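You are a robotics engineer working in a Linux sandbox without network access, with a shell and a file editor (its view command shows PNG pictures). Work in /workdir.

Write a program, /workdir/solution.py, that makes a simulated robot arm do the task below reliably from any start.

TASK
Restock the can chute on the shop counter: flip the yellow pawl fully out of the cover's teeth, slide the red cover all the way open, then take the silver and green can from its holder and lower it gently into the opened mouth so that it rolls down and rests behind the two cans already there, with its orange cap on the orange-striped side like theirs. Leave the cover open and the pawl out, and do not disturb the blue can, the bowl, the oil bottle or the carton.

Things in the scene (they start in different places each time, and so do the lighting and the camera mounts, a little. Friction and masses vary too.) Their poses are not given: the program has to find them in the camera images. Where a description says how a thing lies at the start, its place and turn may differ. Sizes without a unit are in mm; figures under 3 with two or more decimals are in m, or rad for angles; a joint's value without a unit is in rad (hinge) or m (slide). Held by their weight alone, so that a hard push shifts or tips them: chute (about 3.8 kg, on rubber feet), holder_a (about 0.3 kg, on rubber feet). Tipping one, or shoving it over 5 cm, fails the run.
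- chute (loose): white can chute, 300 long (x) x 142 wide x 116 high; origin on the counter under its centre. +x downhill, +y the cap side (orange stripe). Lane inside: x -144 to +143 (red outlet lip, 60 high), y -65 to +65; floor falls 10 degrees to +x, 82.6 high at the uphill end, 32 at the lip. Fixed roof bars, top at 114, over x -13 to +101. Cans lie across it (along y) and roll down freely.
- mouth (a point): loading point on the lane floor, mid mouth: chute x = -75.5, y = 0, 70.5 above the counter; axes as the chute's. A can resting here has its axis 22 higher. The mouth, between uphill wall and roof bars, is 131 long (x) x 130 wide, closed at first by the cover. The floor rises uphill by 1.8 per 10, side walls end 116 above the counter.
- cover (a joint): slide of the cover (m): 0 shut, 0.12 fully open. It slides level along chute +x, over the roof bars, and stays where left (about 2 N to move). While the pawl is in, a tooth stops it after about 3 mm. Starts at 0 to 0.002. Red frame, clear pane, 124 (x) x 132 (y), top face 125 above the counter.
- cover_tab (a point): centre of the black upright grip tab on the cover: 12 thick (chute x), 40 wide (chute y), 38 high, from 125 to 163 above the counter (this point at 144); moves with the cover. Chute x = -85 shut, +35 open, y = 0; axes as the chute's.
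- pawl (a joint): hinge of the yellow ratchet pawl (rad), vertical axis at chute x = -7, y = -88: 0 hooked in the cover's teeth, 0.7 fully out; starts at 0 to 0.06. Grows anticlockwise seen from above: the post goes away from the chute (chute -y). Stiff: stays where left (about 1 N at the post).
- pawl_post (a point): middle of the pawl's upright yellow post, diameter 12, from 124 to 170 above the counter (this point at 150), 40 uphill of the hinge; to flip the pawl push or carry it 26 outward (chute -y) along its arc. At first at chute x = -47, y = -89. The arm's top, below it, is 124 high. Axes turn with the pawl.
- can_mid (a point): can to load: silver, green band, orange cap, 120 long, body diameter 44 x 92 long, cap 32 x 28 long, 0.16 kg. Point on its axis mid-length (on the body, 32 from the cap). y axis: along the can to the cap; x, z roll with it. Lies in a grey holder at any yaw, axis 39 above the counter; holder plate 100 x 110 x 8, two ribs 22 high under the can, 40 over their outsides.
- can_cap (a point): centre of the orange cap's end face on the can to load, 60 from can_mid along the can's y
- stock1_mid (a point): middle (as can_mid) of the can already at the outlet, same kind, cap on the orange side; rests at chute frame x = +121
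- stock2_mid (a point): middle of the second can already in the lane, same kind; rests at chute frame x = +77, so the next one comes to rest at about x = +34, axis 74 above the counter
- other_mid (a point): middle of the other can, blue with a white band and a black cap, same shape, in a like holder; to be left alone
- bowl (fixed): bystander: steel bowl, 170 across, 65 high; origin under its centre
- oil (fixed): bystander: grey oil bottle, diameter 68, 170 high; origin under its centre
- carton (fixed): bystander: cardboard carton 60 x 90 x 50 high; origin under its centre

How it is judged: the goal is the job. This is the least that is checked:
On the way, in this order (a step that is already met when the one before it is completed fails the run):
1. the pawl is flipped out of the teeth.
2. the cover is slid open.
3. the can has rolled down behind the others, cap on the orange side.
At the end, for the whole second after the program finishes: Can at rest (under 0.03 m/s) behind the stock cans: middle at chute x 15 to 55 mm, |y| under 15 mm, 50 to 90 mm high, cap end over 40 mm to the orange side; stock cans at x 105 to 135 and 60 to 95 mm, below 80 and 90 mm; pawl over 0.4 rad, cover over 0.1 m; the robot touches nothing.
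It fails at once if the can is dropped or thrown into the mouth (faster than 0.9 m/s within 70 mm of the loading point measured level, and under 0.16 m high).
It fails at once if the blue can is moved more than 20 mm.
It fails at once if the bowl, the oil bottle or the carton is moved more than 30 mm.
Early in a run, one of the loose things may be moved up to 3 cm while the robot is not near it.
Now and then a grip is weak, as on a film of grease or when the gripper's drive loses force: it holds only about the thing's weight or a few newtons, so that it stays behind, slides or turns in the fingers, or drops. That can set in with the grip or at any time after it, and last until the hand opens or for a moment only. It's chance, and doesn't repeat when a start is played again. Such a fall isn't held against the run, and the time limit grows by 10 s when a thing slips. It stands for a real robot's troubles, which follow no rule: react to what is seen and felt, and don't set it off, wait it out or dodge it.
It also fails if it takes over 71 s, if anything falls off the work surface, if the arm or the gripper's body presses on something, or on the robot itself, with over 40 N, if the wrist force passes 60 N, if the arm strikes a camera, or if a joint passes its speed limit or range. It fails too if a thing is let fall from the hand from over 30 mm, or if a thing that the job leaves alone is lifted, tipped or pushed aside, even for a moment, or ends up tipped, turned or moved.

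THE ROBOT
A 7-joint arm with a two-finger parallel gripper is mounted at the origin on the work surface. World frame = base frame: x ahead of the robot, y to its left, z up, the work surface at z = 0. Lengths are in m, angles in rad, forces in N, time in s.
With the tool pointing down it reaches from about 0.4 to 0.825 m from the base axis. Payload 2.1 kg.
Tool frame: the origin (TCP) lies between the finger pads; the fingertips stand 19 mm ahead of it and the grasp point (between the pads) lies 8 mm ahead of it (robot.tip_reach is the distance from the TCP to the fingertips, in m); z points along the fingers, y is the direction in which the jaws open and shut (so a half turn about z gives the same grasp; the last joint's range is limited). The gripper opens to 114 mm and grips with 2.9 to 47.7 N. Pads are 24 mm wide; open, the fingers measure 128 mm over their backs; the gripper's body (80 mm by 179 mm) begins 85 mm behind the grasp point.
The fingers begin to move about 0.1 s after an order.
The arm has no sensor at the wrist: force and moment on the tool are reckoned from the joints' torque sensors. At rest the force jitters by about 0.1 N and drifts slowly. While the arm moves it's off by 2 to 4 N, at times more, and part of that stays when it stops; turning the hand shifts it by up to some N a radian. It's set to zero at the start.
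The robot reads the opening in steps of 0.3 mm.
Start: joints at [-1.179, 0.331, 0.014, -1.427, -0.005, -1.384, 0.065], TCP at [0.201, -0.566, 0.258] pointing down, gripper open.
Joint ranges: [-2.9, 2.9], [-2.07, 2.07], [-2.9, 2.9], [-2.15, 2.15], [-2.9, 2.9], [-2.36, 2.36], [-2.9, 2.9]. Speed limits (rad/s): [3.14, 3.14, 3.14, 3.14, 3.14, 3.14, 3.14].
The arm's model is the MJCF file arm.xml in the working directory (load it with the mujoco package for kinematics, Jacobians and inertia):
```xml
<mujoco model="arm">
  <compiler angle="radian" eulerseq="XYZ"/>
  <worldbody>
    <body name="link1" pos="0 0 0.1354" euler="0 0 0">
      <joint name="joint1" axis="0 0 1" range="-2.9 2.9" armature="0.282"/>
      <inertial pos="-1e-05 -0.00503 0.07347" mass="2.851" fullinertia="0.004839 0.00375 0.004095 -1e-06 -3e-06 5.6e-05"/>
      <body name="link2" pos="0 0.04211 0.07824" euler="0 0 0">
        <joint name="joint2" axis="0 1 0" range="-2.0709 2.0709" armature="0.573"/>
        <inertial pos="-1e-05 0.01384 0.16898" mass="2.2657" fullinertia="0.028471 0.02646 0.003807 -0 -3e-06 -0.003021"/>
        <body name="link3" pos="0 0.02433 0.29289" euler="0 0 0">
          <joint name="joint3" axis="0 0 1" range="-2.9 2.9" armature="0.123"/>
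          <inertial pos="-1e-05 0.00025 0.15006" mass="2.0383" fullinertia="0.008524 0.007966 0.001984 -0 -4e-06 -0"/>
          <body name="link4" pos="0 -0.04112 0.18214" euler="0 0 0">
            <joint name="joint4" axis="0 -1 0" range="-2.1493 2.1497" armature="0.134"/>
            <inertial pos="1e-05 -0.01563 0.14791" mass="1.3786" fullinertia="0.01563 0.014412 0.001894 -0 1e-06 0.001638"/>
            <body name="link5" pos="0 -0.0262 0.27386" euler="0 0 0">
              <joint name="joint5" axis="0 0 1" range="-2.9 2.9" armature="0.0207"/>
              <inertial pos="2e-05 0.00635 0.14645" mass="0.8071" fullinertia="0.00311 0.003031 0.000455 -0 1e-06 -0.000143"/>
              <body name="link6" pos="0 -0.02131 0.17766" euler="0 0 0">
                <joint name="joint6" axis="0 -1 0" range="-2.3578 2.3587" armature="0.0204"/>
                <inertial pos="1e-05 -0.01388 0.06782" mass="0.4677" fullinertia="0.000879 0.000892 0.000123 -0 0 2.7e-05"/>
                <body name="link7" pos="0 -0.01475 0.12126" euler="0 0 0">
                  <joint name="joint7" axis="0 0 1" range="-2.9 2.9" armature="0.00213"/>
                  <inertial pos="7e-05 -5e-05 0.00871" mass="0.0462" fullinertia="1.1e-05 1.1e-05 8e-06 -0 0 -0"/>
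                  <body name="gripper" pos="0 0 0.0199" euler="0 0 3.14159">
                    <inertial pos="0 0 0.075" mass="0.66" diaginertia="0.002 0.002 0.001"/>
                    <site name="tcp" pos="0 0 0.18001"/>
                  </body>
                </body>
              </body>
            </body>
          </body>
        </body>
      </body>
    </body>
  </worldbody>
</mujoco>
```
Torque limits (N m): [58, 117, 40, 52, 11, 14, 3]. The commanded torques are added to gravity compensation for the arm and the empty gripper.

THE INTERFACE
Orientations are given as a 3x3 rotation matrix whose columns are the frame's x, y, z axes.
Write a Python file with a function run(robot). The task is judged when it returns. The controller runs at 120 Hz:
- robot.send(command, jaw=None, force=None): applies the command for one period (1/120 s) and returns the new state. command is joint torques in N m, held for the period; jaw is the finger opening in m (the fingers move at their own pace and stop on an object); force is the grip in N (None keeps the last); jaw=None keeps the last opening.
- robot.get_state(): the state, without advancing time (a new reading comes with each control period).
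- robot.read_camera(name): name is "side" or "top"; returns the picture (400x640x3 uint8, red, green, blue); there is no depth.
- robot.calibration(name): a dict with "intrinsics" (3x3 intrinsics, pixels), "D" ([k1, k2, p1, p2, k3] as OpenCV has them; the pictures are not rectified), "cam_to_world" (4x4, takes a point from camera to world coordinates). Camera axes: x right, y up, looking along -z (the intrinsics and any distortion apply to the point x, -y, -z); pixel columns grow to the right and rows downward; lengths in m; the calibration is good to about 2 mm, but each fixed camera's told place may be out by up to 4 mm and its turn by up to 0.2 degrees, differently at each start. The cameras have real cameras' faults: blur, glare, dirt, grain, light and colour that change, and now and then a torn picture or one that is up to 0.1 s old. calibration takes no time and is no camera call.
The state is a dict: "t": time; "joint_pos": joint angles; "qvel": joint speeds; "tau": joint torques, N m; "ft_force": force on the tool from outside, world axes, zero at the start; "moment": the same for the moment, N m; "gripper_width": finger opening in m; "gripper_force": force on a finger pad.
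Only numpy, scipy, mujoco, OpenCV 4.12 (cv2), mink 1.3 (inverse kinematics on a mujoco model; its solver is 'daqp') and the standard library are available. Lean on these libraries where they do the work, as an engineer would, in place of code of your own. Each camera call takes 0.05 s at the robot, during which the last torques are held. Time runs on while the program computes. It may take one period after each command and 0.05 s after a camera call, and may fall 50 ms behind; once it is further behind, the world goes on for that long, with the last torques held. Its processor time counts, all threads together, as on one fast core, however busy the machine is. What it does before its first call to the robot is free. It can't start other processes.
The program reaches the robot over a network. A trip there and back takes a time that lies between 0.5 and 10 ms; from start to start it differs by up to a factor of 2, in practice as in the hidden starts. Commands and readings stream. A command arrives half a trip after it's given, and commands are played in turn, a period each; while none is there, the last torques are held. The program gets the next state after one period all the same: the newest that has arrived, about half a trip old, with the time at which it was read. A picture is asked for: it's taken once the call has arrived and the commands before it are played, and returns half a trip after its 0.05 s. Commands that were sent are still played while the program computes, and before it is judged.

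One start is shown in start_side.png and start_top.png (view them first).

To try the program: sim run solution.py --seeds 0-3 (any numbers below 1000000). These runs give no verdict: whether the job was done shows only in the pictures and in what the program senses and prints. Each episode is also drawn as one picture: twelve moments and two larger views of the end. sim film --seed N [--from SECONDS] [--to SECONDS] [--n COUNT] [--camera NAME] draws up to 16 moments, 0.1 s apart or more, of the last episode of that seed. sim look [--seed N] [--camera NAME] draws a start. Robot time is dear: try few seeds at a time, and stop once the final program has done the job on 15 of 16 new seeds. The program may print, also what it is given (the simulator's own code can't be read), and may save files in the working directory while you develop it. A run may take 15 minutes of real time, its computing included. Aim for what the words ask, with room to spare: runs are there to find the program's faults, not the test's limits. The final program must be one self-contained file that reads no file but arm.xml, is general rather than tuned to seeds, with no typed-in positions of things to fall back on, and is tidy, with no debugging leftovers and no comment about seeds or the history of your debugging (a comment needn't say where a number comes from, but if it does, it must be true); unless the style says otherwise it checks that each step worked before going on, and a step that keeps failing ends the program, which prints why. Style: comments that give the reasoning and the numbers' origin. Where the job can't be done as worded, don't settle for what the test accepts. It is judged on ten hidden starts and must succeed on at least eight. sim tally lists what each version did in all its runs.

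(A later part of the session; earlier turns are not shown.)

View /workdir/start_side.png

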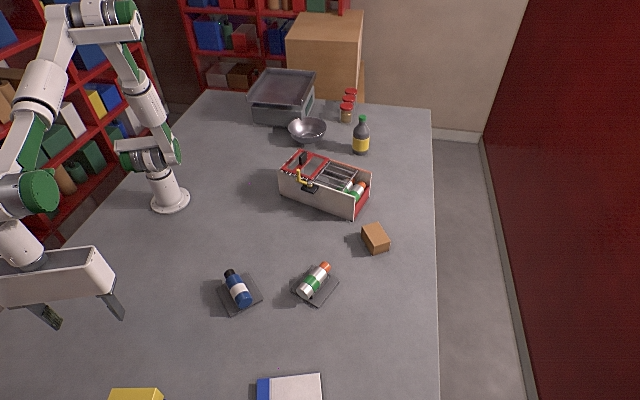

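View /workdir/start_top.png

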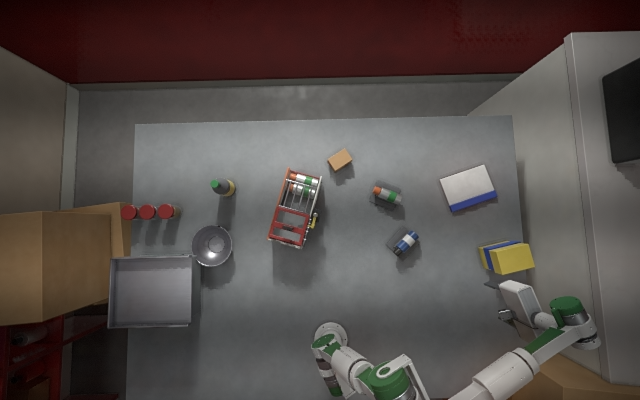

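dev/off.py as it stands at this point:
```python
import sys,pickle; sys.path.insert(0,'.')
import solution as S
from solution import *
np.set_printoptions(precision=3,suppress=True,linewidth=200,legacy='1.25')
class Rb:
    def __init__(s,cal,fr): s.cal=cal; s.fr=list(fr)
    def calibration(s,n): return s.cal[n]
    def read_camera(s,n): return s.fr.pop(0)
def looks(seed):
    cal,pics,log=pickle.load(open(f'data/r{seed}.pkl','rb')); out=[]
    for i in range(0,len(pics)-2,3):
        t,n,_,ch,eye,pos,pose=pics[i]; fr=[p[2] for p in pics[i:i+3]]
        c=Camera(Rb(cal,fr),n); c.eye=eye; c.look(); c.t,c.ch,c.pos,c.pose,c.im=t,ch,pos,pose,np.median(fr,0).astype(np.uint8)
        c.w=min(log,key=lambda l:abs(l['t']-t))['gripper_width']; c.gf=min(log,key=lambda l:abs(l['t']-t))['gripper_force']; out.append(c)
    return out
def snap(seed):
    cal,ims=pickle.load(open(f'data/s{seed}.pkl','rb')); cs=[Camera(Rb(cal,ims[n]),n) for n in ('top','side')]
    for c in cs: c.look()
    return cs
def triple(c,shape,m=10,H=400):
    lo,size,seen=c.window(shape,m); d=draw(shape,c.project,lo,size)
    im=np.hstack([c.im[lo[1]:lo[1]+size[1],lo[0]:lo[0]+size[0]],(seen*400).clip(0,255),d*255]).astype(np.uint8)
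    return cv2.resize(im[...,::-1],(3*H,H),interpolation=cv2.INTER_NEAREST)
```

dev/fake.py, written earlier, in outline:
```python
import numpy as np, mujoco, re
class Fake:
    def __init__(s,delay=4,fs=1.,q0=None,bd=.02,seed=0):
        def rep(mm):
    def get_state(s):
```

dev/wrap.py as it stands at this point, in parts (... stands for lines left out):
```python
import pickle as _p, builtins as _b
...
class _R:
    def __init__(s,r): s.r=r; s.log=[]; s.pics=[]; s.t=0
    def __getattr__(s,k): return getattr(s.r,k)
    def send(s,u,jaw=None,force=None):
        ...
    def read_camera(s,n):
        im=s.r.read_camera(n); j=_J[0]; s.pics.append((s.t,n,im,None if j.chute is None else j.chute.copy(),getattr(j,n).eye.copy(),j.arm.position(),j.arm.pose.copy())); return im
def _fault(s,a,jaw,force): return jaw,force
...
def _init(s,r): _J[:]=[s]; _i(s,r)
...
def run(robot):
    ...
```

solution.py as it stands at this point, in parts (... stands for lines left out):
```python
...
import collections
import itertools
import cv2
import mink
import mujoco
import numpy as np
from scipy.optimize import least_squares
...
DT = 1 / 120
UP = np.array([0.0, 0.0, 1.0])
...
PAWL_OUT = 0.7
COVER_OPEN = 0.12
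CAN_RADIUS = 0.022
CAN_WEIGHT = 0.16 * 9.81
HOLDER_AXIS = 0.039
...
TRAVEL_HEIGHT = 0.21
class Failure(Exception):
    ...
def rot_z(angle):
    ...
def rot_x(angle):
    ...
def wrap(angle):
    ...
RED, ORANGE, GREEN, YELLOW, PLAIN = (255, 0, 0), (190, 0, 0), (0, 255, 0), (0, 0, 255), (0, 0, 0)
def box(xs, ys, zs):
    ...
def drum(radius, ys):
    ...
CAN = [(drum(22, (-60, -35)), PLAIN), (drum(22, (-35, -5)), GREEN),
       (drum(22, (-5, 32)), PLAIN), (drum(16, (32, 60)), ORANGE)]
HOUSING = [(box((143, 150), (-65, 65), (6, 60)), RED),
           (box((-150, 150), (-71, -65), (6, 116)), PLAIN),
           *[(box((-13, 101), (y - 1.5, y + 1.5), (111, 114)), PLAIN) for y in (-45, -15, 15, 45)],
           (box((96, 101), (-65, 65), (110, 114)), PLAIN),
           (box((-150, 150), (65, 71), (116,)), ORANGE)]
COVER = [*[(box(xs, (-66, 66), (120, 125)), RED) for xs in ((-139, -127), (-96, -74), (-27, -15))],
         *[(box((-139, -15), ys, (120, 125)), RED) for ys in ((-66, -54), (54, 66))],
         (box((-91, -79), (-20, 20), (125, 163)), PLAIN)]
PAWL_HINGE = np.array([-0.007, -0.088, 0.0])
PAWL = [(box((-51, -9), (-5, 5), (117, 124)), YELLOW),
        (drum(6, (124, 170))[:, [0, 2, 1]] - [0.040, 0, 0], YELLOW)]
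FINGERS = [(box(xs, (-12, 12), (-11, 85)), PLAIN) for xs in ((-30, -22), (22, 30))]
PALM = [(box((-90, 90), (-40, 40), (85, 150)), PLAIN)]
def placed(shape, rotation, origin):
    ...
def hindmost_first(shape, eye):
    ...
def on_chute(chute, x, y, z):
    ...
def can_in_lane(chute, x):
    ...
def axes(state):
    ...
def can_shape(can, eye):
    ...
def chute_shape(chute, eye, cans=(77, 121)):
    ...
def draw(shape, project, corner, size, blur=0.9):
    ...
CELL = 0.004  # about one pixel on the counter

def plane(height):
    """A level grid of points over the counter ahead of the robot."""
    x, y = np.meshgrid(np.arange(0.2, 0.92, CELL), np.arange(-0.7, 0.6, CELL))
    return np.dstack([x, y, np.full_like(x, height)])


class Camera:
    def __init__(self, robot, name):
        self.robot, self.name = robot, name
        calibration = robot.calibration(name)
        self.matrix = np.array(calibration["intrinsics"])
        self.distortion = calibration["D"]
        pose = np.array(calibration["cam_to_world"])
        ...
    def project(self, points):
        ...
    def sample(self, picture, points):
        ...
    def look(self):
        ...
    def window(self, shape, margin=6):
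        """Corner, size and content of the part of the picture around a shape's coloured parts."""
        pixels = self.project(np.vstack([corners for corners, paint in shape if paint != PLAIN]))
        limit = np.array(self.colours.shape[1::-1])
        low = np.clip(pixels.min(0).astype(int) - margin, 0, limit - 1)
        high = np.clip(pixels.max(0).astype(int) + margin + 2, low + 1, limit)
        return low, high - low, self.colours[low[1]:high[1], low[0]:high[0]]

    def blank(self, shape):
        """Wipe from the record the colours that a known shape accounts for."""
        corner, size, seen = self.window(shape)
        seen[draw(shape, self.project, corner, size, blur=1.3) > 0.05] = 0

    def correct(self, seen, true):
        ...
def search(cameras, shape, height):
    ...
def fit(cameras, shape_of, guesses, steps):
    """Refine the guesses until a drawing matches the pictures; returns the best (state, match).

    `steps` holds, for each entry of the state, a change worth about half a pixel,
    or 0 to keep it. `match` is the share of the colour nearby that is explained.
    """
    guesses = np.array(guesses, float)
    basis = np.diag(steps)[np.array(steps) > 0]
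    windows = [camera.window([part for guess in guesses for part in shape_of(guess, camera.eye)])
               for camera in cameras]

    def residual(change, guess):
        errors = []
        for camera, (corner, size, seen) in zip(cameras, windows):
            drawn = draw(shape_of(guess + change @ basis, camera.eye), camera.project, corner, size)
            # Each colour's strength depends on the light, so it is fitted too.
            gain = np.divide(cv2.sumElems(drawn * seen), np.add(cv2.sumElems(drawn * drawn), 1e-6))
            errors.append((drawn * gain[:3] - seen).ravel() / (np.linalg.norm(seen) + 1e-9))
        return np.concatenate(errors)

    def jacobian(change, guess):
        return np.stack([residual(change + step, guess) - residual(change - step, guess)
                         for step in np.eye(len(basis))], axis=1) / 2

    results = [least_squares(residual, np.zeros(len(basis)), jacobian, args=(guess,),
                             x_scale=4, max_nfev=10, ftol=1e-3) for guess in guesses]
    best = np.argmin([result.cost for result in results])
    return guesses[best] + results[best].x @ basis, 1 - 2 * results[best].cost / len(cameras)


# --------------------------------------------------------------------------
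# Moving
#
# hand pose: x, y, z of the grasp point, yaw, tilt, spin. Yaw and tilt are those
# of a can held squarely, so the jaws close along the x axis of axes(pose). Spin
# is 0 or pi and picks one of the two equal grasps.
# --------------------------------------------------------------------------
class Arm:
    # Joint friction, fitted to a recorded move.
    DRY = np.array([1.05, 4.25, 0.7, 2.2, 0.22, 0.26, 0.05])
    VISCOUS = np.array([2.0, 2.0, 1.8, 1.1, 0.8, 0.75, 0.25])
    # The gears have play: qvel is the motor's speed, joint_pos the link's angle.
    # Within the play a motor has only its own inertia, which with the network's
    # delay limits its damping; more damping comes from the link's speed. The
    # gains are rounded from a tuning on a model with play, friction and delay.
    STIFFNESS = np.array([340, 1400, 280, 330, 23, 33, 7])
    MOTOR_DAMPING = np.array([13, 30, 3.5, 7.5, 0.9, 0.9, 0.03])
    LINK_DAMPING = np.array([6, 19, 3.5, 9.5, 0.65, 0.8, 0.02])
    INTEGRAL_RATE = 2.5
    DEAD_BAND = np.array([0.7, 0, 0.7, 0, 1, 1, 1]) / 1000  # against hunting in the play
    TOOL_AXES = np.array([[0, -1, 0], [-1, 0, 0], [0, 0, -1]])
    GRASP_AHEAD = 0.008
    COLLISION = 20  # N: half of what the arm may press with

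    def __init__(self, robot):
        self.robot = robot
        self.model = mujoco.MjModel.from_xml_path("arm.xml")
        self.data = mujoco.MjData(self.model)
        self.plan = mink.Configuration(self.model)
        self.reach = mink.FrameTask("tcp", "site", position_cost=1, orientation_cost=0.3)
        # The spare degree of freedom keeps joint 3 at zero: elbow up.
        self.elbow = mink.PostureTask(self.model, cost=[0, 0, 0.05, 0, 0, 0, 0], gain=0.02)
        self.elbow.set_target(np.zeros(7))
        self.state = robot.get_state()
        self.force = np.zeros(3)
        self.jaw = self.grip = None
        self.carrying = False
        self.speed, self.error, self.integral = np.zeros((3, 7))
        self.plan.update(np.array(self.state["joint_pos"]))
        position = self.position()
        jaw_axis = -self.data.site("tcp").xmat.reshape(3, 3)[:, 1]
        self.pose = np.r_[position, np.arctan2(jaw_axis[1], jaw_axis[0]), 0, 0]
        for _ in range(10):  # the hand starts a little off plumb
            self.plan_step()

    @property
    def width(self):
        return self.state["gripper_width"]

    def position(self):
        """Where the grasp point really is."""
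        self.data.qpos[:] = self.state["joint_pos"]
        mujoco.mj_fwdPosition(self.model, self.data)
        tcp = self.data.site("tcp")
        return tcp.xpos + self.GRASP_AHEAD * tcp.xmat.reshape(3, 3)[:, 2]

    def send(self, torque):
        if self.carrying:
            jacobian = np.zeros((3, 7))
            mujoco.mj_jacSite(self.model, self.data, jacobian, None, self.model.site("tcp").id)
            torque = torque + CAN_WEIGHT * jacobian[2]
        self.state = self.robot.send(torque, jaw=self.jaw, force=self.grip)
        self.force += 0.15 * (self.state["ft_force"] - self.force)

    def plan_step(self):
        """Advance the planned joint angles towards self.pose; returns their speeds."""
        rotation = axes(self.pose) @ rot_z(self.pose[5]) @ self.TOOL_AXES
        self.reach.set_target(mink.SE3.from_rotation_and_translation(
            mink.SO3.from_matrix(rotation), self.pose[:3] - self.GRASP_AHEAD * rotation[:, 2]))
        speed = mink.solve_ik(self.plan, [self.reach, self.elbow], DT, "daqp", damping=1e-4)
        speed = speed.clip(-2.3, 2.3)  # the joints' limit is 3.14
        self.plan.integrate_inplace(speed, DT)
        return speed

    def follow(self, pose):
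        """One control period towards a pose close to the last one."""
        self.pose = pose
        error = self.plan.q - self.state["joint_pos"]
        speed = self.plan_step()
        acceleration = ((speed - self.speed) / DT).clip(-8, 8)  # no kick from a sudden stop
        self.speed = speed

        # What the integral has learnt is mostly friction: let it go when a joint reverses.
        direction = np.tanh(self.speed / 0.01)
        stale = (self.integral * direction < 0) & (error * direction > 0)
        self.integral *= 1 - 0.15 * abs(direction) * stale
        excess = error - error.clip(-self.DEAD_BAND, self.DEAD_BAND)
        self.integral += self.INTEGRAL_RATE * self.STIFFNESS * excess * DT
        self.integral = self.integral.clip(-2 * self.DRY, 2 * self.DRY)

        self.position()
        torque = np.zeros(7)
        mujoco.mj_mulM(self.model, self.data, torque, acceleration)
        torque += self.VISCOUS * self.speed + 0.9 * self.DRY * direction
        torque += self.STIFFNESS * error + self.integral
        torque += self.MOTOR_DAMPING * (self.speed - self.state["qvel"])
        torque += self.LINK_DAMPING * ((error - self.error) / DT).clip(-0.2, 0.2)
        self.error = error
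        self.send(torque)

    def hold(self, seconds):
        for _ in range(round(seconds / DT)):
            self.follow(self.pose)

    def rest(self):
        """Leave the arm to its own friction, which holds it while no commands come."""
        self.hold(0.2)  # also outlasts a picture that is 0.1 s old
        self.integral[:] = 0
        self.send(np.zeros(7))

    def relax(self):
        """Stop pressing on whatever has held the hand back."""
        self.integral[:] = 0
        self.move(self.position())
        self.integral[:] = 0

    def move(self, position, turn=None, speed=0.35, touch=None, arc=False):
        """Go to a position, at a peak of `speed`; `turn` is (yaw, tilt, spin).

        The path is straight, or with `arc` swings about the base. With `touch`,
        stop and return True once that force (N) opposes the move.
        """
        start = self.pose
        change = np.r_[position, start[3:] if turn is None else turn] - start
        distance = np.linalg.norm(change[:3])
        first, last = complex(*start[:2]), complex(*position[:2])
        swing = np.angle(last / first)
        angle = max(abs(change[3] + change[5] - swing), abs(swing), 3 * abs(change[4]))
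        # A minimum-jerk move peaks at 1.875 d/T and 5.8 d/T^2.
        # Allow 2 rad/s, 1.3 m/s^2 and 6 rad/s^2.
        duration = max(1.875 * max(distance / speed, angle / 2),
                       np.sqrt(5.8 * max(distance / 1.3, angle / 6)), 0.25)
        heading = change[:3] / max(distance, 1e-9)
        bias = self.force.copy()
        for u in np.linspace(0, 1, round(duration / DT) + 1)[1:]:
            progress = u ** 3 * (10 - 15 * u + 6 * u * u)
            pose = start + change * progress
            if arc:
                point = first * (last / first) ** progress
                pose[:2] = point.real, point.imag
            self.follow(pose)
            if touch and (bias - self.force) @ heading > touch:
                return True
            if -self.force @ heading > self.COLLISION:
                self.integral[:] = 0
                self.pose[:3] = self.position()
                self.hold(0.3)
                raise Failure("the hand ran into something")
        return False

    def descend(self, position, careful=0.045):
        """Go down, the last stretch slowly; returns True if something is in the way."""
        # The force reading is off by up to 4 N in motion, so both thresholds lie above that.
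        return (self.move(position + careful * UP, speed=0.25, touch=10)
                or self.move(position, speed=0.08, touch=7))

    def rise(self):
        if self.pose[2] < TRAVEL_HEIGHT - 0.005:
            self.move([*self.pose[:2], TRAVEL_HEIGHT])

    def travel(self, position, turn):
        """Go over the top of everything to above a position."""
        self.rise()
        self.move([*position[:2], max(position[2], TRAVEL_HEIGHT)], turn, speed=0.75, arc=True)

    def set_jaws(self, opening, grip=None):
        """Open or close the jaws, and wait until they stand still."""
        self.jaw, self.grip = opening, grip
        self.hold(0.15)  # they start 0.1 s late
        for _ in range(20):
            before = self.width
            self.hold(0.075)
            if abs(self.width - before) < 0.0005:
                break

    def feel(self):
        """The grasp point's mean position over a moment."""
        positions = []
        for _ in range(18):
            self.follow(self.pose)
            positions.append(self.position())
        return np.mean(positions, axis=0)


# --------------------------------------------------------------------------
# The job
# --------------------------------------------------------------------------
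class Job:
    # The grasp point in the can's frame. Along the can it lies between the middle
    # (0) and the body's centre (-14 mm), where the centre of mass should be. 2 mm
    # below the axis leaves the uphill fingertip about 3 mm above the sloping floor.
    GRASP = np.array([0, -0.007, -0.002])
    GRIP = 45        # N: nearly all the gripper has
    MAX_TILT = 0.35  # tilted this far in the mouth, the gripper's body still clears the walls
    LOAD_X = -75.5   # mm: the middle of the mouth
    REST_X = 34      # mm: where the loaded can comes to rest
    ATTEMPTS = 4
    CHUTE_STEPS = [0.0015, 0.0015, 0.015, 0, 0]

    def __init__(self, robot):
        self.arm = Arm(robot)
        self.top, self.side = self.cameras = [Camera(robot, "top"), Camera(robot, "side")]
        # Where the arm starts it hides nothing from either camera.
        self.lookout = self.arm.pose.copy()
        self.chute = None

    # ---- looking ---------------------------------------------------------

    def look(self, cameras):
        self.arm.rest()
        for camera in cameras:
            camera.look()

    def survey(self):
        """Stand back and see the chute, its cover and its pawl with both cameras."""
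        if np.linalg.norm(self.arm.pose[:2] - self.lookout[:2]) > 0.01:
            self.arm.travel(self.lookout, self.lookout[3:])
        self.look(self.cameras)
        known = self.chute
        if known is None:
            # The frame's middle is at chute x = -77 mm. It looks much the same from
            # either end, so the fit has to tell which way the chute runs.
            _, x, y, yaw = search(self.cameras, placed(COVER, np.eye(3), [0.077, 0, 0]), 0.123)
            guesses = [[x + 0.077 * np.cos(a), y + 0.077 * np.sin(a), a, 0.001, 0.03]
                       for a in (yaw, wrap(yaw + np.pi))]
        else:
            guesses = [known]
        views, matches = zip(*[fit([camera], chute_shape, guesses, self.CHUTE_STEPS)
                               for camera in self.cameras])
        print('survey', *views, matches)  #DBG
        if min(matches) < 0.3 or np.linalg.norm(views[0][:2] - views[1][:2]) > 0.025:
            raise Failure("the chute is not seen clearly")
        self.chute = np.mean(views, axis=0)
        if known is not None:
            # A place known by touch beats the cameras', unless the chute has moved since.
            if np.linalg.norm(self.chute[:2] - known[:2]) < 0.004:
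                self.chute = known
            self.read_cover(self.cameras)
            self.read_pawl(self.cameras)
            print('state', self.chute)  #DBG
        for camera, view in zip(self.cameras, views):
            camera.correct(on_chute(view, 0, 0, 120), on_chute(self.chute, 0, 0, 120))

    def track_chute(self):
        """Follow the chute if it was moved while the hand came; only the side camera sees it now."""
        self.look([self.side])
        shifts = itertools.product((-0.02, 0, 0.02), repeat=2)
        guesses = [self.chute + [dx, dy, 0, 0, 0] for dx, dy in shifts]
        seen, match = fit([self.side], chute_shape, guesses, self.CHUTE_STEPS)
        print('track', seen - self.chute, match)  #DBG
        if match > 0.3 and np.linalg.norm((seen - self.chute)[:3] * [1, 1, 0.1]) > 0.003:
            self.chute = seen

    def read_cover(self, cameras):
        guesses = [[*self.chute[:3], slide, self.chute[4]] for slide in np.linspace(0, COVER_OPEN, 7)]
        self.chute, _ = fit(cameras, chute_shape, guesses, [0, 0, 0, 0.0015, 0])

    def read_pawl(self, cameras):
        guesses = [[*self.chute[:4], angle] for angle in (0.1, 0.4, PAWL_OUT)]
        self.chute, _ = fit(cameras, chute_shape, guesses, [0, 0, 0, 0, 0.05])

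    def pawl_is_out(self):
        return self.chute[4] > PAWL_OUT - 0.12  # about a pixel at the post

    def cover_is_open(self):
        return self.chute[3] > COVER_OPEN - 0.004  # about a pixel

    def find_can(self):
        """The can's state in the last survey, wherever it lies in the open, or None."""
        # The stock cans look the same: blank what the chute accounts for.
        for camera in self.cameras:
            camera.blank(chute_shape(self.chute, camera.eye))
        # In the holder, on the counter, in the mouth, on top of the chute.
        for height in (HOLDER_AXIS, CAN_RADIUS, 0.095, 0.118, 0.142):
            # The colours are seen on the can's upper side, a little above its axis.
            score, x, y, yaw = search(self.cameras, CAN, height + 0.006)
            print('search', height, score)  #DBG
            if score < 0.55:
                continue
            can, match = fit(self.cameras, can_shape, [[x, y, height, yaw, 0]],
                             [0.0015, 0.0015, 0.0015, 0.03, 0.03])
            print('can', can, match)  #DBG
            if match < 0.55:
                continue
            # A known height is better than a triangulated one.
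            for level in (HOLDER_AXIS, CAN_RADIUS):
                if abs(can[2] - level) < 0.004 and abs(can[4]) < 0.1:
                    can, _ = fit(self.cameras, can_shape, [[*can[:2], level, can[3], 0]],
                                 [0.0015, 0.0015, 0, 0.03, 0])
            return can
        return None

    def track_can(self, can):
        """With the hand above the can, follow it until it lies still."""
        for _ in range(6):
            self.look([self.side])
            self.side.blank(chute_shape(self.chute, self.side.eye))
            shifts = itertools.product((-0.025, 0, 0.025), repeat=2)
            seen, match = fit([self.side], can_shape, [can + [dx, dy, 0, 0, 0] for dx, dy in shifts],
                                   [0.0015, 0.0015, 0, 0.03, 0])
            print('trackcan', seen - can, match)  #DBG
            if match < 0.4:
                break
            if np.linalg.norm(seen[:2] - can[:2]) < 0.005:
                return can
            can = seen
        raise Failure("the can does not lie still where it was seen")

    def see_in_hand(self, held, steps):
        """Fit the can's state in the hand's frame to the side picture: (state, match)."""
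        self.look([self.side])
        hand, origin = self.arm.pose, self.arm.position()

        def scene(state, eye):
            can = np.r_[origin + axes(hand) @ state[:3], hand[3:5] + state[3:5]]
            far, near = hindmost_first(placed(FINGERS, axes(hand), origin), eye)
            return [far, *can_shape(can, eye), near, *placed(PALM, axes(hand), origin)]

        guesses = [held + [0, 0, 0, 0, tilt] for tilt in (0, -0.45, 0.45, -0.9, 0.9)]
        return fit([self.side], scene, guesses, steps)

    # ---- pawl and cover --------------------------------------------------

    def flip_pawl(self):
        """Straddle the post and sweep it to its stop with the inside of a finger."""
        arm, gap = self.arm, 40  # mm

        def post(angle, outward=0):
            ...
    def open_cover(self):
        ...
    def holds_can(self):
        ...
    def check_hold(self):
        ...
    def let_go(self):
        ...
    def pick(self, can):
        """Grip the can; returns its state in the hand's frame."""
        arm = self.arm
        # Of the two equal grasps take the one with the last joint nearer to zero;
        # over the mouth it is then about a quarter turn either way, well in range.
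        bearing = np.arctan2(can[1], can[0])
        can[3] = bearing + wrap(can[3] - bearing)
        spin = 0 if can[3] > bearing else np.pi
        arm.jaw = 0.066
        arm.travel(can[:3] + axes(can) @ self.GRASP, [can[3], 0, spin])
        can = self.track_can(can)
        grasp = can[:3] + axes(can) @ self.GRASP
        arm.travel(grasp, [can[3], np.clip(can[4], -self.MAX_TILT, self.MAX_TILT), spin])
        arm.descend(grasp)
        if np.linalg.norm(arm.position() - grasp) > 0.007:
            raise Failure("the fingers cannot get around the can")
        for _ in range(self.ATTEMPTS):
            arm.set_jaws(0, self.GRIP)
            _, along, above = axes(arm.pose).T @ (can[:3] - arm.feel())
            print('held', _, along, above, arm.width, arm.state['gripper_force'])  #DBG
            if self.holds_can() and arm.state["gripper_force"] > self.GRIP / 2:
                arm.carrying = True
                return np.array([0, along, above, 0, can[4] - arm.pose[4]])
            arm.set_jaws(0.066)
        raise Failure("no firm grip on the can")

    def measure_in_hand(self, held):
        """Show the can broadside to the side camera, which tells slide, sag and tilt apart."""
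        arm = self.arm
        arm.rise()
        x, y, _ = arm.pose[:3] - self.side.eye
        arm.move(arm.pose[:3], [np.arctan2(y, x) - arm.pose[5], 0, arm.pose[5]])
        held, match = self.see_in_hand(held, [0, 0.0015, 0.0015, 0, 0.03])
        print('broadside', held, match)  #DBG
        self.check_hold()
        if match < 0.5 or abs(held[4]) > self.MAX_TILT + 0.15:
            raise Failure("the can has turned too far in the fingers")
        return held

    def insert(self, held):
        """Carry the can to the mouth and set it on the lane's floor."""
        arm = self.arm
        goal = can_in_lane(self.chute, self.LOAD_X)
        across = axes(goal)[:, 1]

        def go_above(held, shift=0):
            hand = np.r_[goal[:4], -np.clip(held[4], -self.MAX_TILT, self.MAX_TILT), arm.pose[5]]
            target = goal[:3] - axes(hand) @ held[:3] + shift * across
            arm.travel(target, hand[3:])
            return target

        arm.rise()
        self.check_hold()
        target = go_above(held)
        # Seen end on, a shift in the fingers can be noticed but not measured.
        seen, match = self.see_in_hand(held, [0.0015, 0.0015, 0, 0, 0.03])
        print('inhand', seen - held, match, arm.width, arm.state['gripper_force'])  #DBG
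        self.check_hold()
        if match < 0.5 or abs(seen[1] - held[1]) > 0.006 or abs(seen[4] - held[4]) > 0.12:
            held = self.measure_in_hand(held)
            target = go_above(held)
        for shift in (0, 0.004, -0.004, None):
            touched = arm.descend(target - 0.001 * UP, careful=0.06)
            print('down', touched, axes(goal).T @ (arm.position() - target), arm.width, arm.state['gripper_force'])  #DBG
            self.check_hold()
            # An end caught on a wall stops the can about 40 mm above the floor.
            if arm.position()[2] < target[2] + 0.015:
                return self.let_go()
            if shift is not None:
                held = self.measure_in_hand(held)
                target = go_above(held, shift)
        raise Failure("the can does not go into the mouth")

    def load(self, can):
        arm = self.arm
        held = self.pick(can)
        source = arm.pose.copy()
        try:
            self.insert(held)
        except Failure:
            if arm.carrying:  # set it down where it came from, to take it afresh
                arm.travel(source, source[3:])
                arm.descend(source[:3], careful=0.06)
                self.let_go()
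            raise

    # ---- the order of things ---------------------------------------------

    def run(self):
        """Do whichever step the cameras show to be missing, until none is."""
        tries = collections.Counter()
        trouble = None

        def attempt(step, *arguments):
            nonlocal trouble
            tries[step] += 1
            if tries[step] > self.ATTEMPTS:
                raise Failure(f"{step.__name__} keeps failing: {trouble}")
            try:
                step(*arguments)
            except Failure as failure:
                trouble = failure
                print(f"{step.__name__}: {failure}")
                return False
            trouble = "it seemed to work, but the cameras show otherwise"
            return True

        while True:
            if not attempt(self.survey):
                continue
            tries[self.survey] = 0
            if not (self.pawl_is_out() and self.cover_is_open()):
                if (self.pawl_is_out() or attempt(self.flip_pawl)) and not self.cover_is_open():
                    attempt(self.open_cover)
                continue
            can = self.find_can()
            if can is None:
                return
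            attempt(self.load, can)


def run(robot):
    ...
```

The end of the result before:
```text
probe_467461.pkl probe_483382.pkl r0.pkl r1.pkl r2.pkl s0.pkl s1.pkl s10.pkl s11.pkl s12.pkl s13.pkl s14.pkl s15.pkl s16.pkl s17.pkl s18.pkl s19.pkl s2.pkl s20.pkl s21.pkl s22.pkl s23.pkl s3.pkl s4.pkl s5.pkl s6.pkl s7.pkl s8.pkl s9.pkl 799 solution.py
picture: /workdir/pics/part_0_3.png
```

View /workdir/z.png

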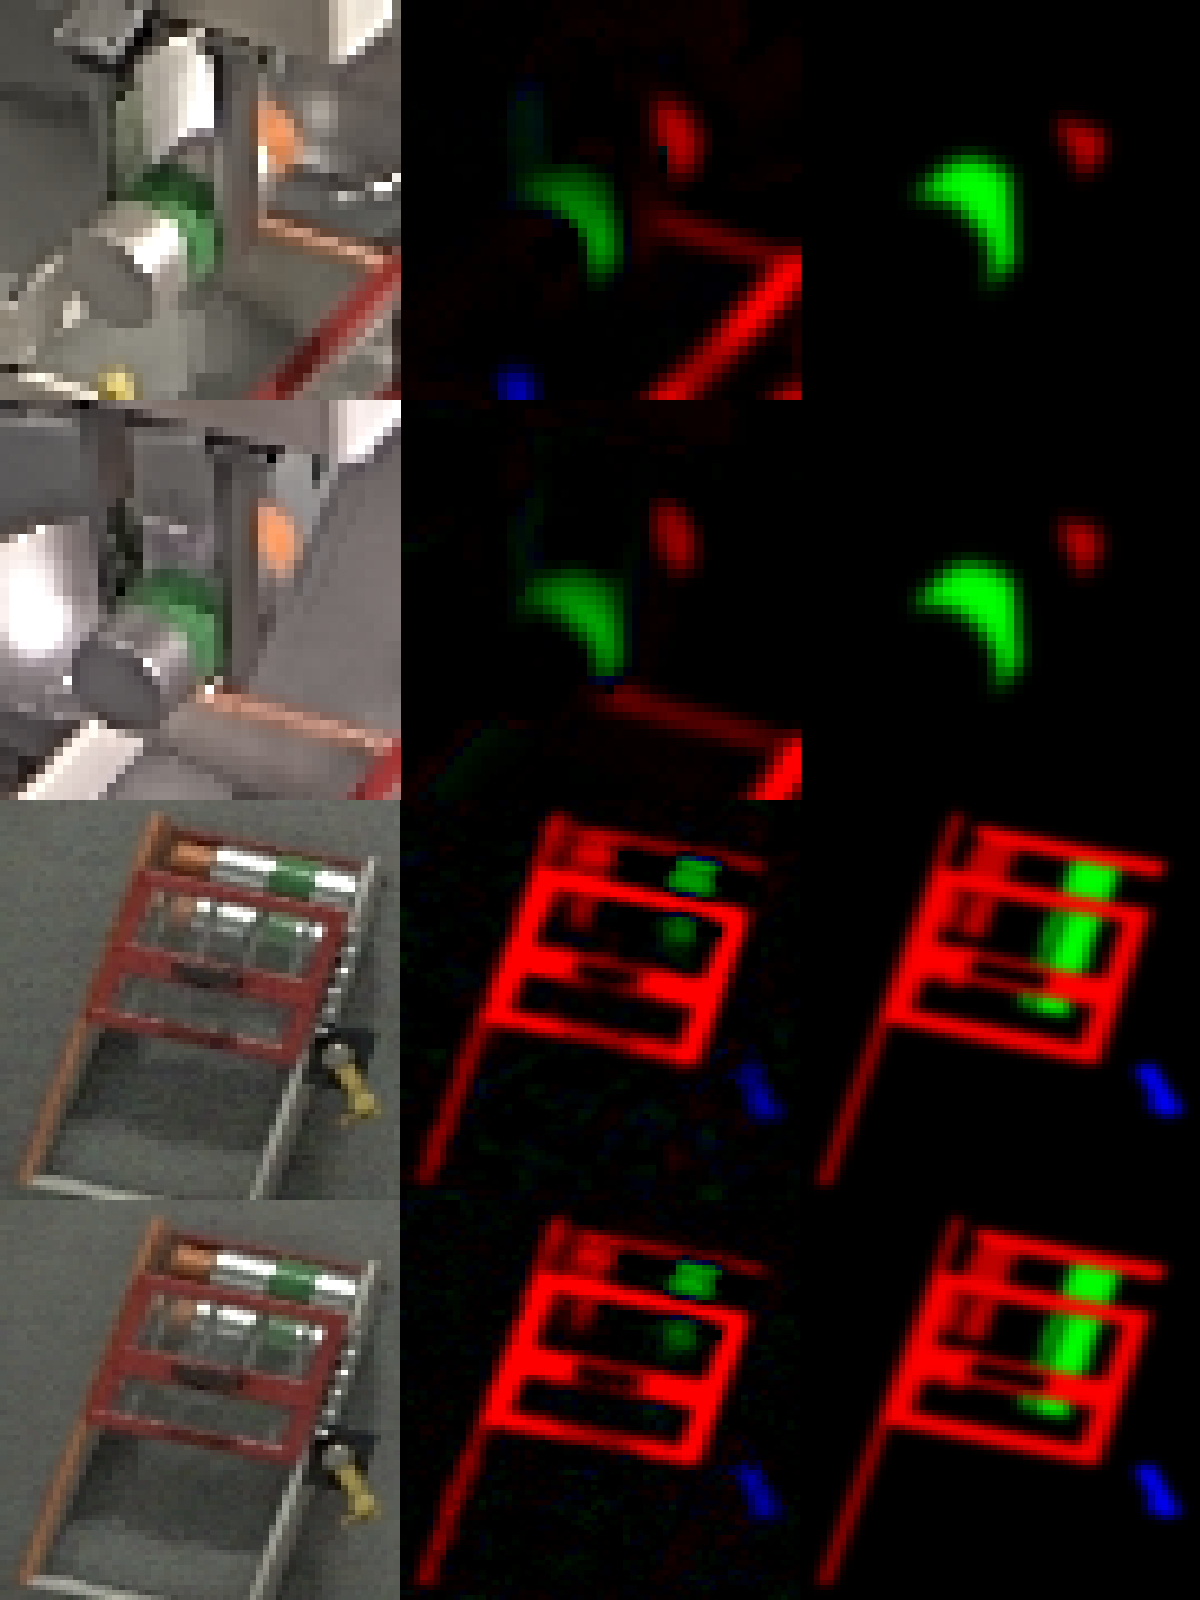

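```bash
cd /workdir; cat > dev/lane.py <<'E'
import sys; sys.path.insert(0,'dev')
from off import *
T=[]
for s in sys.argv[1:]:
    L=looks(s); sv=[(L[i],L[i+1]) for i in range(len(L)-1) if L[i].name=='top' and L[i].ch is not None and L[i].ch[3]>.1]
    row=[]
    for a,b in zip(sv[0],sv[-1]):
        sh=chute_shape(b.ch,b.eye,(34,77,121)); lo,size,seen=b.window(sh,2); sl=np.s_[lo[1]:lo[1]+size[1],lo[0]:lo[0]+size[0]]
        d=(draw(sh,b.project,lo,size)-draw(chute_shape(b.ch,b.eye),b.project,lo,size)).clip(0)
        for im in (b.im[sl],(seen-a.colours[sl])*2000,d*255): row.append(cv2.resize(im.clip(0,255).astype(np.uint8)[...,::-1],(300,300),interpolation=cv2.INTER_CUBIC))
    T.append(np.hstack(row))
cv2.imwrite('z.png',np.vstack(T))
E
python dev/lane.py 0 1 2
```

View /workdir/z.png

View /workdir/pics/part_0_3.png

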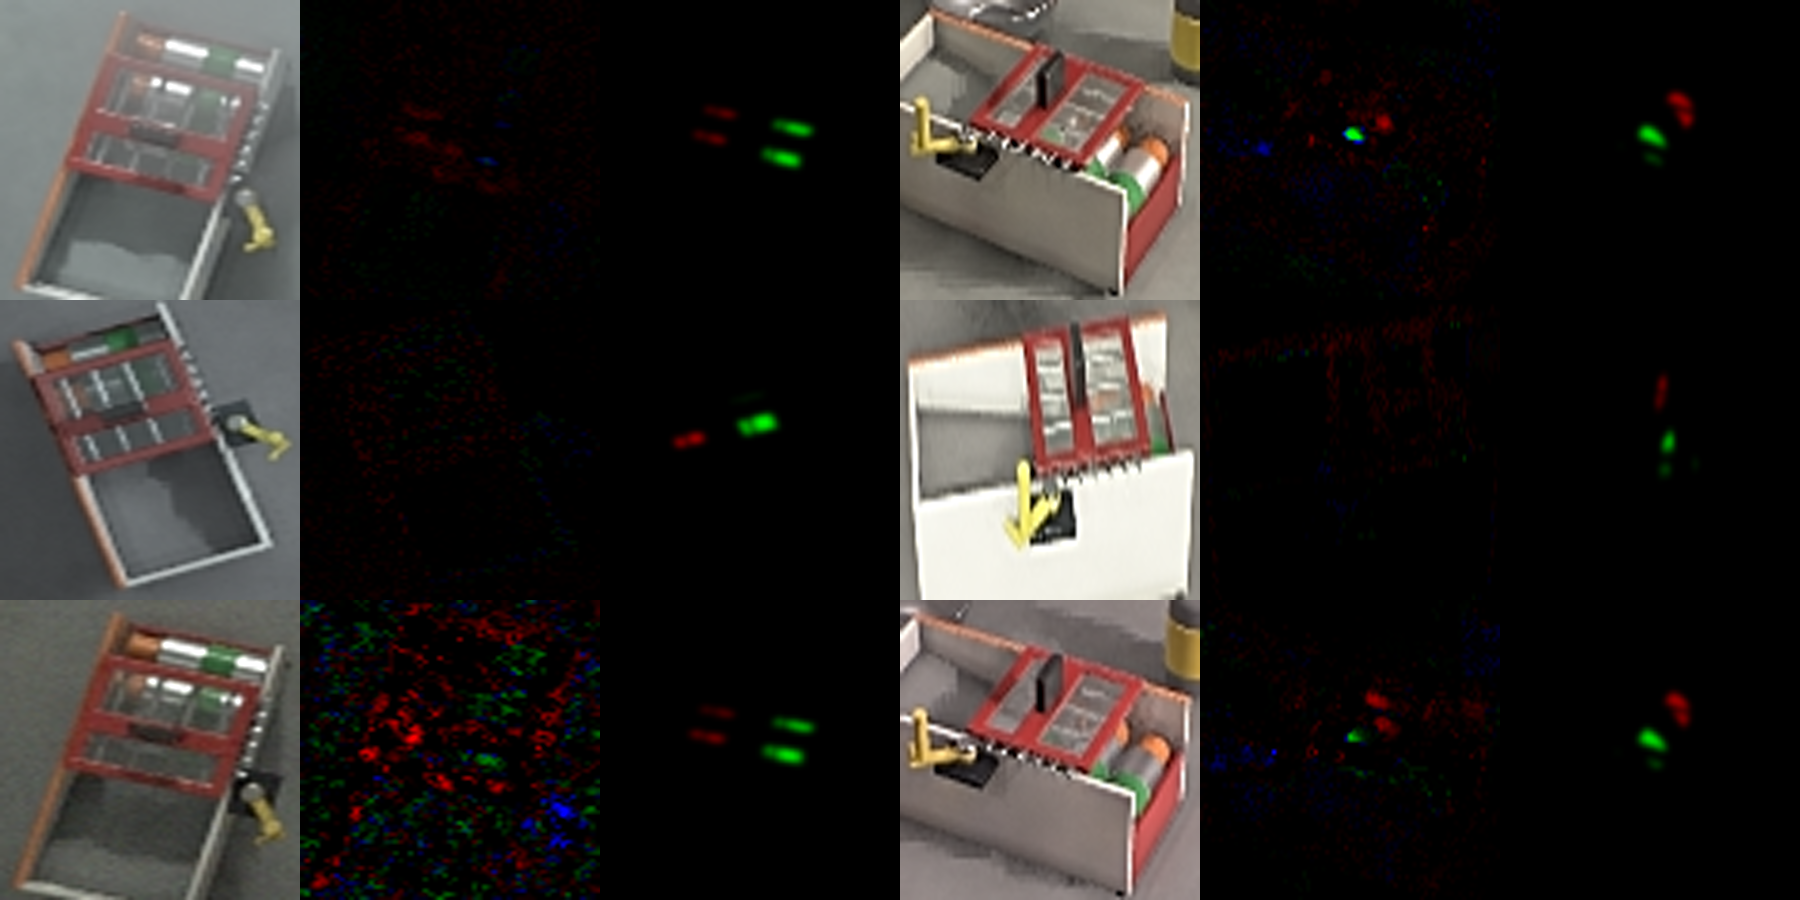

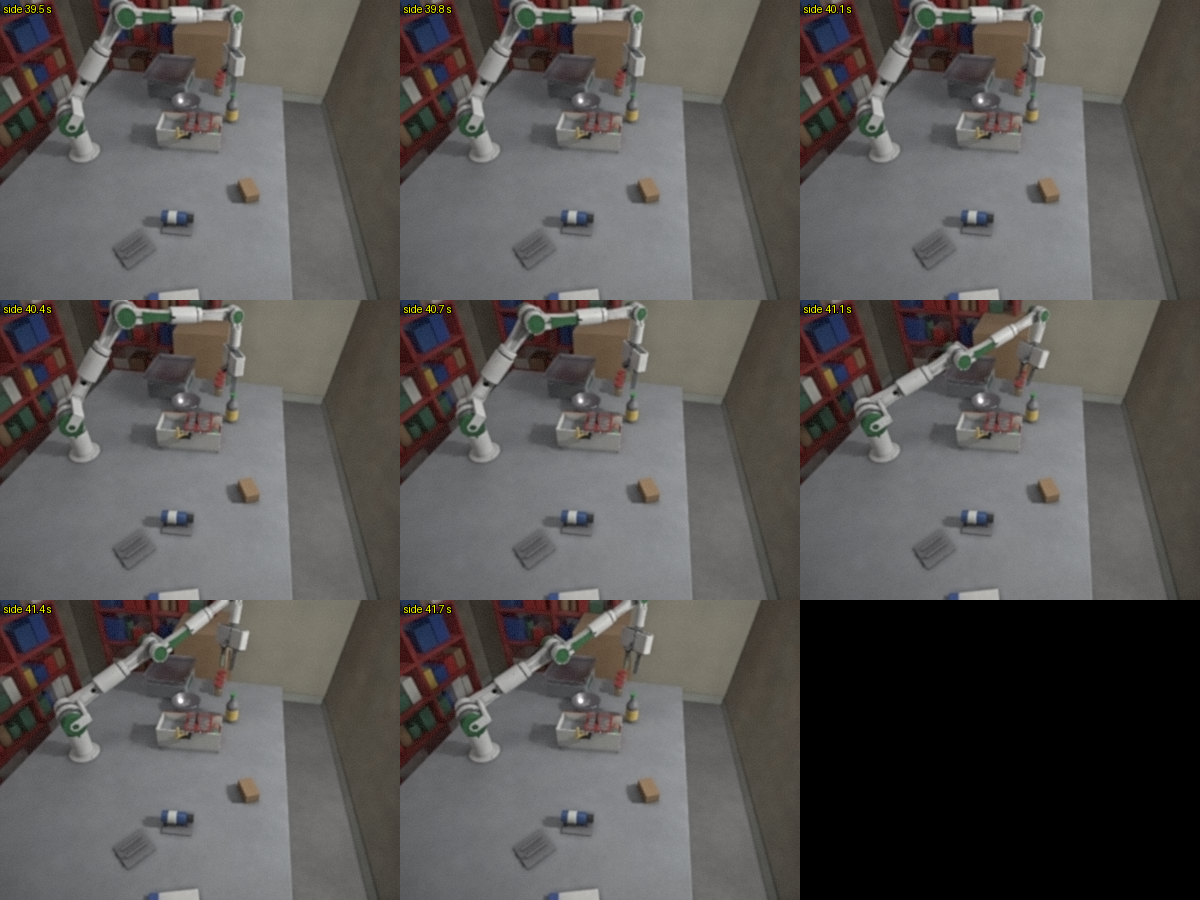

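```bash
cd /workdir; cat > dev/ed.py <<'E'
s=open('solution.py').read()
def rep(a,b):
    global s
    assert s.count(a)==1,(s.count(a),a)
    s=s.replace(a,b)
def between(a,b,new):
    global s
    i=s.index(a); j=s.index(b,i) if b else len(s); s=s[:i]+new+s[j:]
def save(): open('solution.py','w').write(s)
E
python - <<'E'
import sys; sys.path.insert(0,'dev')
from ed import *
rep('''    def blank(self''','''    def match(self, shape):
        """For red, green and yellow: how well (0 to 1) the picture bears out a shape."""
        corner, size, seen = self.window(shape)
        drawn = draw(shape, self.project, corner, size)
        seen = seen * (cv2.dilate(drawn, None, iterations=2) > 0.05)
        area = overlap(drawn, drawn)
        # A colour under 5 % of the counter's brightness counts as absent.
        share = overlap(drawn, seen) ** 2 / (area * (overlap(seen, seen) + 0.05 ** 2 * area) + 1e-9)
        return np.where(area > 2, share, 1)  # a hidden colour is no evidence against it

    def blank(self''')
rep('''class Camera:''','''def overlap(first, second):
    """Inner product of two pictures, colour by colour."""
    return np.array(cv2.sumElems(first * second)[:3])


class Camera:''')
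rep('''            gain = np.divide(cv2.sumElems(drawn * seen), np.add(cv2.sumElems(drawn * drawn), 1e-6))
            errors.append((drawn * gain[:3] - seen)''','''            gain = overlap(drawn, seen) / (overlap(drawn, drawn) + 1e-6)
            errors.append((drawn * gain - seen)''')
rep("`match` is the share of the colour nearby that is explained.","`match` is the worst camera's, for (red, green).")
rep('''    return guesses[best] + results[best].x @ basis, 1 - 2 * results[best].cost / len(cameras)''',
'''    state = guesses[best] + results[best].x @ basis
    return state, np.min([camera.match(shape_of(state, camera.eye))[:2] for camera in cameras], axis=0)''')
rep("print('survey', *views, matches)","print('survey', *views, *matches)")
rep("if min(matches) < 0.3 or","if min(red for red, _ in matches) < 0.4 or")
rep("seen, match = fit([self.side], chute_shape","seen, (red, _) = fit([self.side], chute_shape")
rep("seen - self.chute, match)","seen - self.chute, red)")
rep("if match > 0.3 and","if red > 0.5 and")
rep('''            if match < 0.55:
                continue
''','''            # Both band and cap must be there (the oil bottle's cap is green too),
            # and only the chute can be holding a can up high.
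            x, y, z = rot_z(-self.chute[2]) @ (can[:3] - on_chute(self.chute, 0, 0, 0))
            if min(match) < 0.45 or (z > 0.075 and (abs(x) > 0.17 or abs(y) > 0.12)):
                continue
''')
rep("if abs(can[2] - level) < 0.004 and","if abs(can[2] - level) < 0.006 and")
rep("            if match < 0.4:","            if min(match) < 0.4:")
rep("if match < 0.5 or abs(held[4])","if min(match) < 0.3 or abs(held[4])")
rep("if match < 0.5 or abs(seen[1] - held[1]) > 0.006 or","if min(match) < 0.4 or abs(seen[1] - held[1]) > 0.007 or")
rep("def see_in_hand(self, held, steps):","def see_in_hand(self, guesses, steps):")
rep('''        hand, origin = self.arm.pose, self.arm.position()
''','''        self.side.blank(chute_shape(self.chute, self.side.eye))
        hand, origin = self.arm.pose, self.arm.position()
''')
rep('''        guesses = [held + [0, 0, 0, 0, tilt] for tilt in (0, -0.45, 0.45, -0.9, 0.9)]
''','')
rep('''        held, match = self.see_in_hand(held, ''','''        guesses = [held + [0, 0, 0, 0, tilt] for tilt in (0, -0.45, 0.45, -0.9, 0.9)]
        held, match = self.see_in_hand(guesses, ''')
rep("self.see_in_hand(held, [0.0015","self.see_in_hand([held], [0.0015")
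# IK limits
between('        self.reach = mink.FrameTask','        self.elbow.set_target','''        # The elbow is kept from straightening and from its stop at -2.15. Position
        # far outweighs orientation, so at either end of the reach the hand leans.
        self.model.joint("joint4").range[:] = -2.15, -0.45
        self.limits = [mink.ConfigurationLimit(self.model, gain=0.1, min_distance_from_limits=0.05)]
        self.reach = mink.FrameTask("tcp", "site", position_cost=10, orientation_cost=0.3)
        # The spare degree of freedom keeps joint 3 at zero: elbow up.
        self.elbow = mink.PostureTask(self.model, cost=[0, 0, 3, 0, 0, 0, 0], gain=0.02)
''')
rep('''DT, "daqp", damping=1e-4)''','''DT, "daqp",
                              damping=1e-4, limits=self.limits)''')
rep('''    def send(self''','''    def orientation(self):
        """The hand's real orientation, as axes(pose) gives the intended one."""
        return self.data.site("tcp").xmat.reshape(3, 3) @ (rot_z(self.pose[5]) @ self.TOOL_AXES).T

    def send(self''')
rep("_, along, above = axes(arm.pose).T @ (can[:3] - arm.feel())","_, along, above = (can[:3] - arm.feel()) @ arm.orientation()")
rep("return np.array([0, along, above, 0, can[4] - arm.pose[4]])","tilt = np.arcsin(axes(can)[:, 1] @ arm.orientation()[:, 2])\n                return np.array([0, along, above, 0, tilt])")
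rep('''        # Of the two equal grasps''','''        if not 0.34 < np.linalg.norm(can[:2]) < 0.87:  # the stated reach plus a modest lean
            raise Failure("the can lies out of reach")
        # Of the two equal grasps''')
rep('''    # ---- pawl and cover''','''    def sees_loaded_can(self, before):
        """Has a band or a cap appeared behind the stock cans since the pictures `before`?"""
        scores = []
        for camera, old in zip(self.cameras, before):
            camera.look()
            full = chute_shape(self.chute, camera.eye, cans=(self.REST_X, 77, 121))
            corner, size, seen = camera.window(full)
            change = seen - old[corner[1]:, corner[0]:][:size[1], :size[0]]
            empty = draw(chute_shape(self.chute, camera.eye), camera.project, corner, size)
            expected = (draw(full, camera.project, corner, size) - empty).clip(0)
            # In standard deviations of the change all over the chute.
            noise = change.std(axis=(0, 1)) * np.sqrt(overlap(expected, expected))
            scores.append(overlap(expected, change)[:2] / (noise[:2] + 1e-9))
        print('lane', *scores)  #DBG
        return np.max(scores) > 4

    # ---- pawl and cover''')
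between('    def run(self):',None,'''    def attempt(self, step, *arguments):
        """Try a step and tell whether it went through; give up if it is needed too often."""
        troubles = self.troubles[step]
        if len(troubles) == self.ATTEMPTS:
            raise Failure(f"{step.__name__} keeps failing: {troubles[-1]}")
        try:
            step(*arguments)
        except Failure as failure:
            print(f"{step.__name__} failed: {failure}")
            troubles.append(failure)
            return False
        troubles.append("it seemed to work, but the cameras show otherwise")
        return True

    def run(self):
        """Do whichever step the cameras show to be missing, until none is; returns the outcome."""
        before = None
        while True:
            if not self.attempt(self.survey):
                continue
            self.troubles[self.survey].clear()
            if not (self.pawl_is_out() and self.cover_is_open()):
                if (self.pawl_is_out() or self.attempt(self.flip_pawl)) and not self.cover_is_open():
                    self.attempt(self.open_cover)
                continue
            before = before or [camera.colours.copy() for camera in self.cameras]
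            can = self.find_can()
            if can is None and self.sees_loaded_can(before):
                return "pawl out, cover open, and the can seen behind the other two"
            # The cover's crossbar can hide the loaded can almost wholly.
            if can is None and self.set_in_lane:
                return "pawl out, cover open; the can was set in the lane and has rolled out of sight"
            self.attempt(self.load, can)


def run(robot):
    job = Job(robot)
    try:
        print(f"Done: {job.run()}.")
    except Failure as failure:
        print(f"Stopped: {failure}.")
    job.arm.rest()
''')
rep('''        self.chute = None
''','''        self.chute = None
        self.set_in_lane = False
        self.troubles = collections.defaultdict(list)  # for each step, how its tries went
''')
rep('''        held = self.pick(can)
''','''        self.set_in_lane = False
        if can is None:
            raise Failure("the can is nowhere to be seen")
        held = self.pick(can)
''')
rep('''                self.let_go()
            raise
''','''                self.let_go()
            raise
        self.set_in_lane = True
''')
save()
w=open('dev/wrap.py').read()
w=w.replace("im=s.r.read_camera(n);","im=s.r.read_camera(n); s.t>60 and not s.dumped and _dump(s);").replace("s.t=0","s.t=0; s.dumped=False")
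w=w[:w.index("    finally:")]+'''    finally: _dump(r)
def _dump(r):
    cal={n:r.calibration(n) for n in ('side','top')}; k='%d'%(abs(cal['top']['cam_to_world'][0][3])*1e6); print('KEY',k); r.dumped=True
    _p.dump((cal,r.pics,r.log),open('data/run_%s.pkl'%k,'wb'))
'''
open('dev/wrap.py','w').write(w)
E
OMP_NUM_THREADS=1 python - <<'E'
import sys,time; sys.path.insert(0,'dev')
from off import *
from fake import Fake
r=Fake(delay=5); a=Arm(r); V=[]; sd=r.send
def send(*x,**k): s=sd(*x,**k); V.append(abs(s['qvel']).max()); return s
r.send=send
for p,t in (([.42,-.1,.037],[1,0,0]),([.34,0,.02],[-1,0,np.pi]),([.87,0,.02],[.5,.35,0]),([.2,-.56,.25],[.34,0,0])):
    V.clear(); a.travel(p,t); a.descend(np.array(p)); a.hold(.2); print(a.state['joint_pos'],a.position(),a.orientation()[:,2],round(max(V),2))
def job(cs,ch):
    j=Job.__new__(Job); j.cameras=cs; j.top,j.side=cs; j.chute=ch; return j
for s in (0,1,2):
    L=looks(s); print(s,'end ->',job(L[-2:],L[-1].ch).find_can())
out=[]; S.print=lambda *a:out.append(a)
for s in range(24):
    j=job(snap(s),None); j.arm=a; j.lookout=a.pose; j.look=lambda c:0; out.clear(); j.survey(); c=j.find_can(); print(s,out[0][-2][0].round(2),out[0][-1][0].round(2),c,out[-1][1][2].round(4),out[-1][2])
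E
```

```text
[-0.151  0.228 -0.001 -2.099  0.002 -0.83   0.419] [ 0.42  -0.101  0.038] [ 0.015 -0.004  1.   ] 1.23
[ 0.091  0.302 -0.036 -2.099  0.073 -1.061 -0.563] [0.339 0.001 0.021] [ 0.316 -0.036  0.948] 1.79
[-0.071  1.18   0.006 -0.499  0.292 -1.523  1.001] [0.871 0.001 0.021] [ 0.036 -0.296  0.955] 2.75
[-1.168  0.32   0.001 -1.438  0.002 -1.381  0.066] [ 0.2   -0.56   0.251] [-0.003  0.001  1.   ] 3.38
search 0.039 0.4300957918167114
search 0.022 0.41005948185920715
search 0.095 0.354390949010849
search 0.118 0.31821227073669434
search 0.142 0.5994138717651367
can [ 0.654  0.459  0.154 -1.296 -0.101] [0.    0.633]
0 end -> None
search 0.039 0.9203727841377258
can [ 0.477 -0.399  0.038 -0.212 -0.03 ] [0.945 0.937]
1 end -> [ 0.478 -0.398  0.039 -0.217  0.   ]
search 0.039 0.39903292059898376
search 0.022 0.39234140515327454
search 0.095 0.36019209027290344
search 0.118 0.4095701575279236
search 0.142 0.6929452419281006
can [ 0.658  0.436  0.157 -1.407 -0.003] [0.    0.676]
2 end -> None
0 0.88 0.95 [ 0.525 -0.19   0.039 -1.673  0.   ] 0.038 [0.968 0.943]
1 0.84 0.89 [ 0.475 -0.397  0.039 -0.217  0.   ] 0.0377 [0.947 0.941]
2 0.92 0.95 [ 0.538 -0.372  0.039  0.594  0.   ] 0.0399 [0.957 0.929]
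3 0.91 0.95 [ 0.419 -0.412  0.039  2.497  0.   ] 0.0441 [0.971 0.959]
4 0.9 0.94 [ 0.531 -0.221  0.039 -0.524  0.   ] 0.0366 [0.898 0.932]
5 0.9 0.92 [ 0.482 -0.171  0.039  1.89   0.   ] 0.0367 [0.815 0.952]
6 0.89 0.93 [ 0.521 -0.226  0.039  1.633  0.   ] 0.0393 [0.956 0.938]
7 0.9 0.94 [ 0.424 -0.331  0.039  0.429  0.   ] 0.0365 [0.954 0.957]
8 0.87 0.94 [ 0.396 -0.406  0.039 -0.526  0.   ] 0.0405 [0.975 0.957]
9 0.86 0.93 [ 0.621 -0.314  0.039  1.443  0.   ] 0.0374 [0.951 0.919]
10 0.91 0.93 [ 0.397 -0.278  0.039  2.327  0.   ] 0.0375 [0.945 0.768]
11 0.89 0.94 [ 0.422 -0.298  0.039  1.534  0.   ] 0.0393 [0.964 0.918]
12 0.88 0.95 [ 0.653 -0.235  0.039 -0.204  0.   ] 0.036 [0.971 0.94 ]
13 0.92 0.95 [ 0.553 -0.294  0.039 -0.494  0.   ] 0.0371 [0.962 0.934]
14 0.89 0.9 [ 0.477 -0.271  0.039  0.313  0.   ] 0.0378 [0.908 0.941]
15 0.93 0.9 [ 0.409 -0.187  0.039  2.452  0.   ] 0.0409 [0.96  0.929]
16 0.92 0.93 [ 0.51  -0.184  0.039  2.901  0.   ] 0.0385 [0.961 0.916]
17 0.9 0.94 [ 0.365 -0.269  0.039 -2.586  0.   ] 0.0369 [0.94  0.929]
18 0.89 0.92 [ 0.505 -0.34   0.039 -2.728  0.   ] 0.033 [0.773 0.955]
19 0.9 0.92 [ 0.426 -0.32   0.039  0.586  0.   ] 0.0381 [0.978 0.945]
20 0.88 0.94 [ 0.575 -0.424  0.039  1.488  0.   ] 0.0417 [0.942 0.957]
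21 0.93 0.94 [ 0.537 -0.264  0.039  0.97   0.   ] 0.0381 [0.96  0.919]
22 0.83 0.94 [ 0.421 -0.405  0.039  1.646  0.   ] 0.0359 [0.951 0.949]
23 0.91 0.93 [ 0.577 -0.359  0.039 -0.772  0.   ] 0.0402 [0.977 0.934]
```

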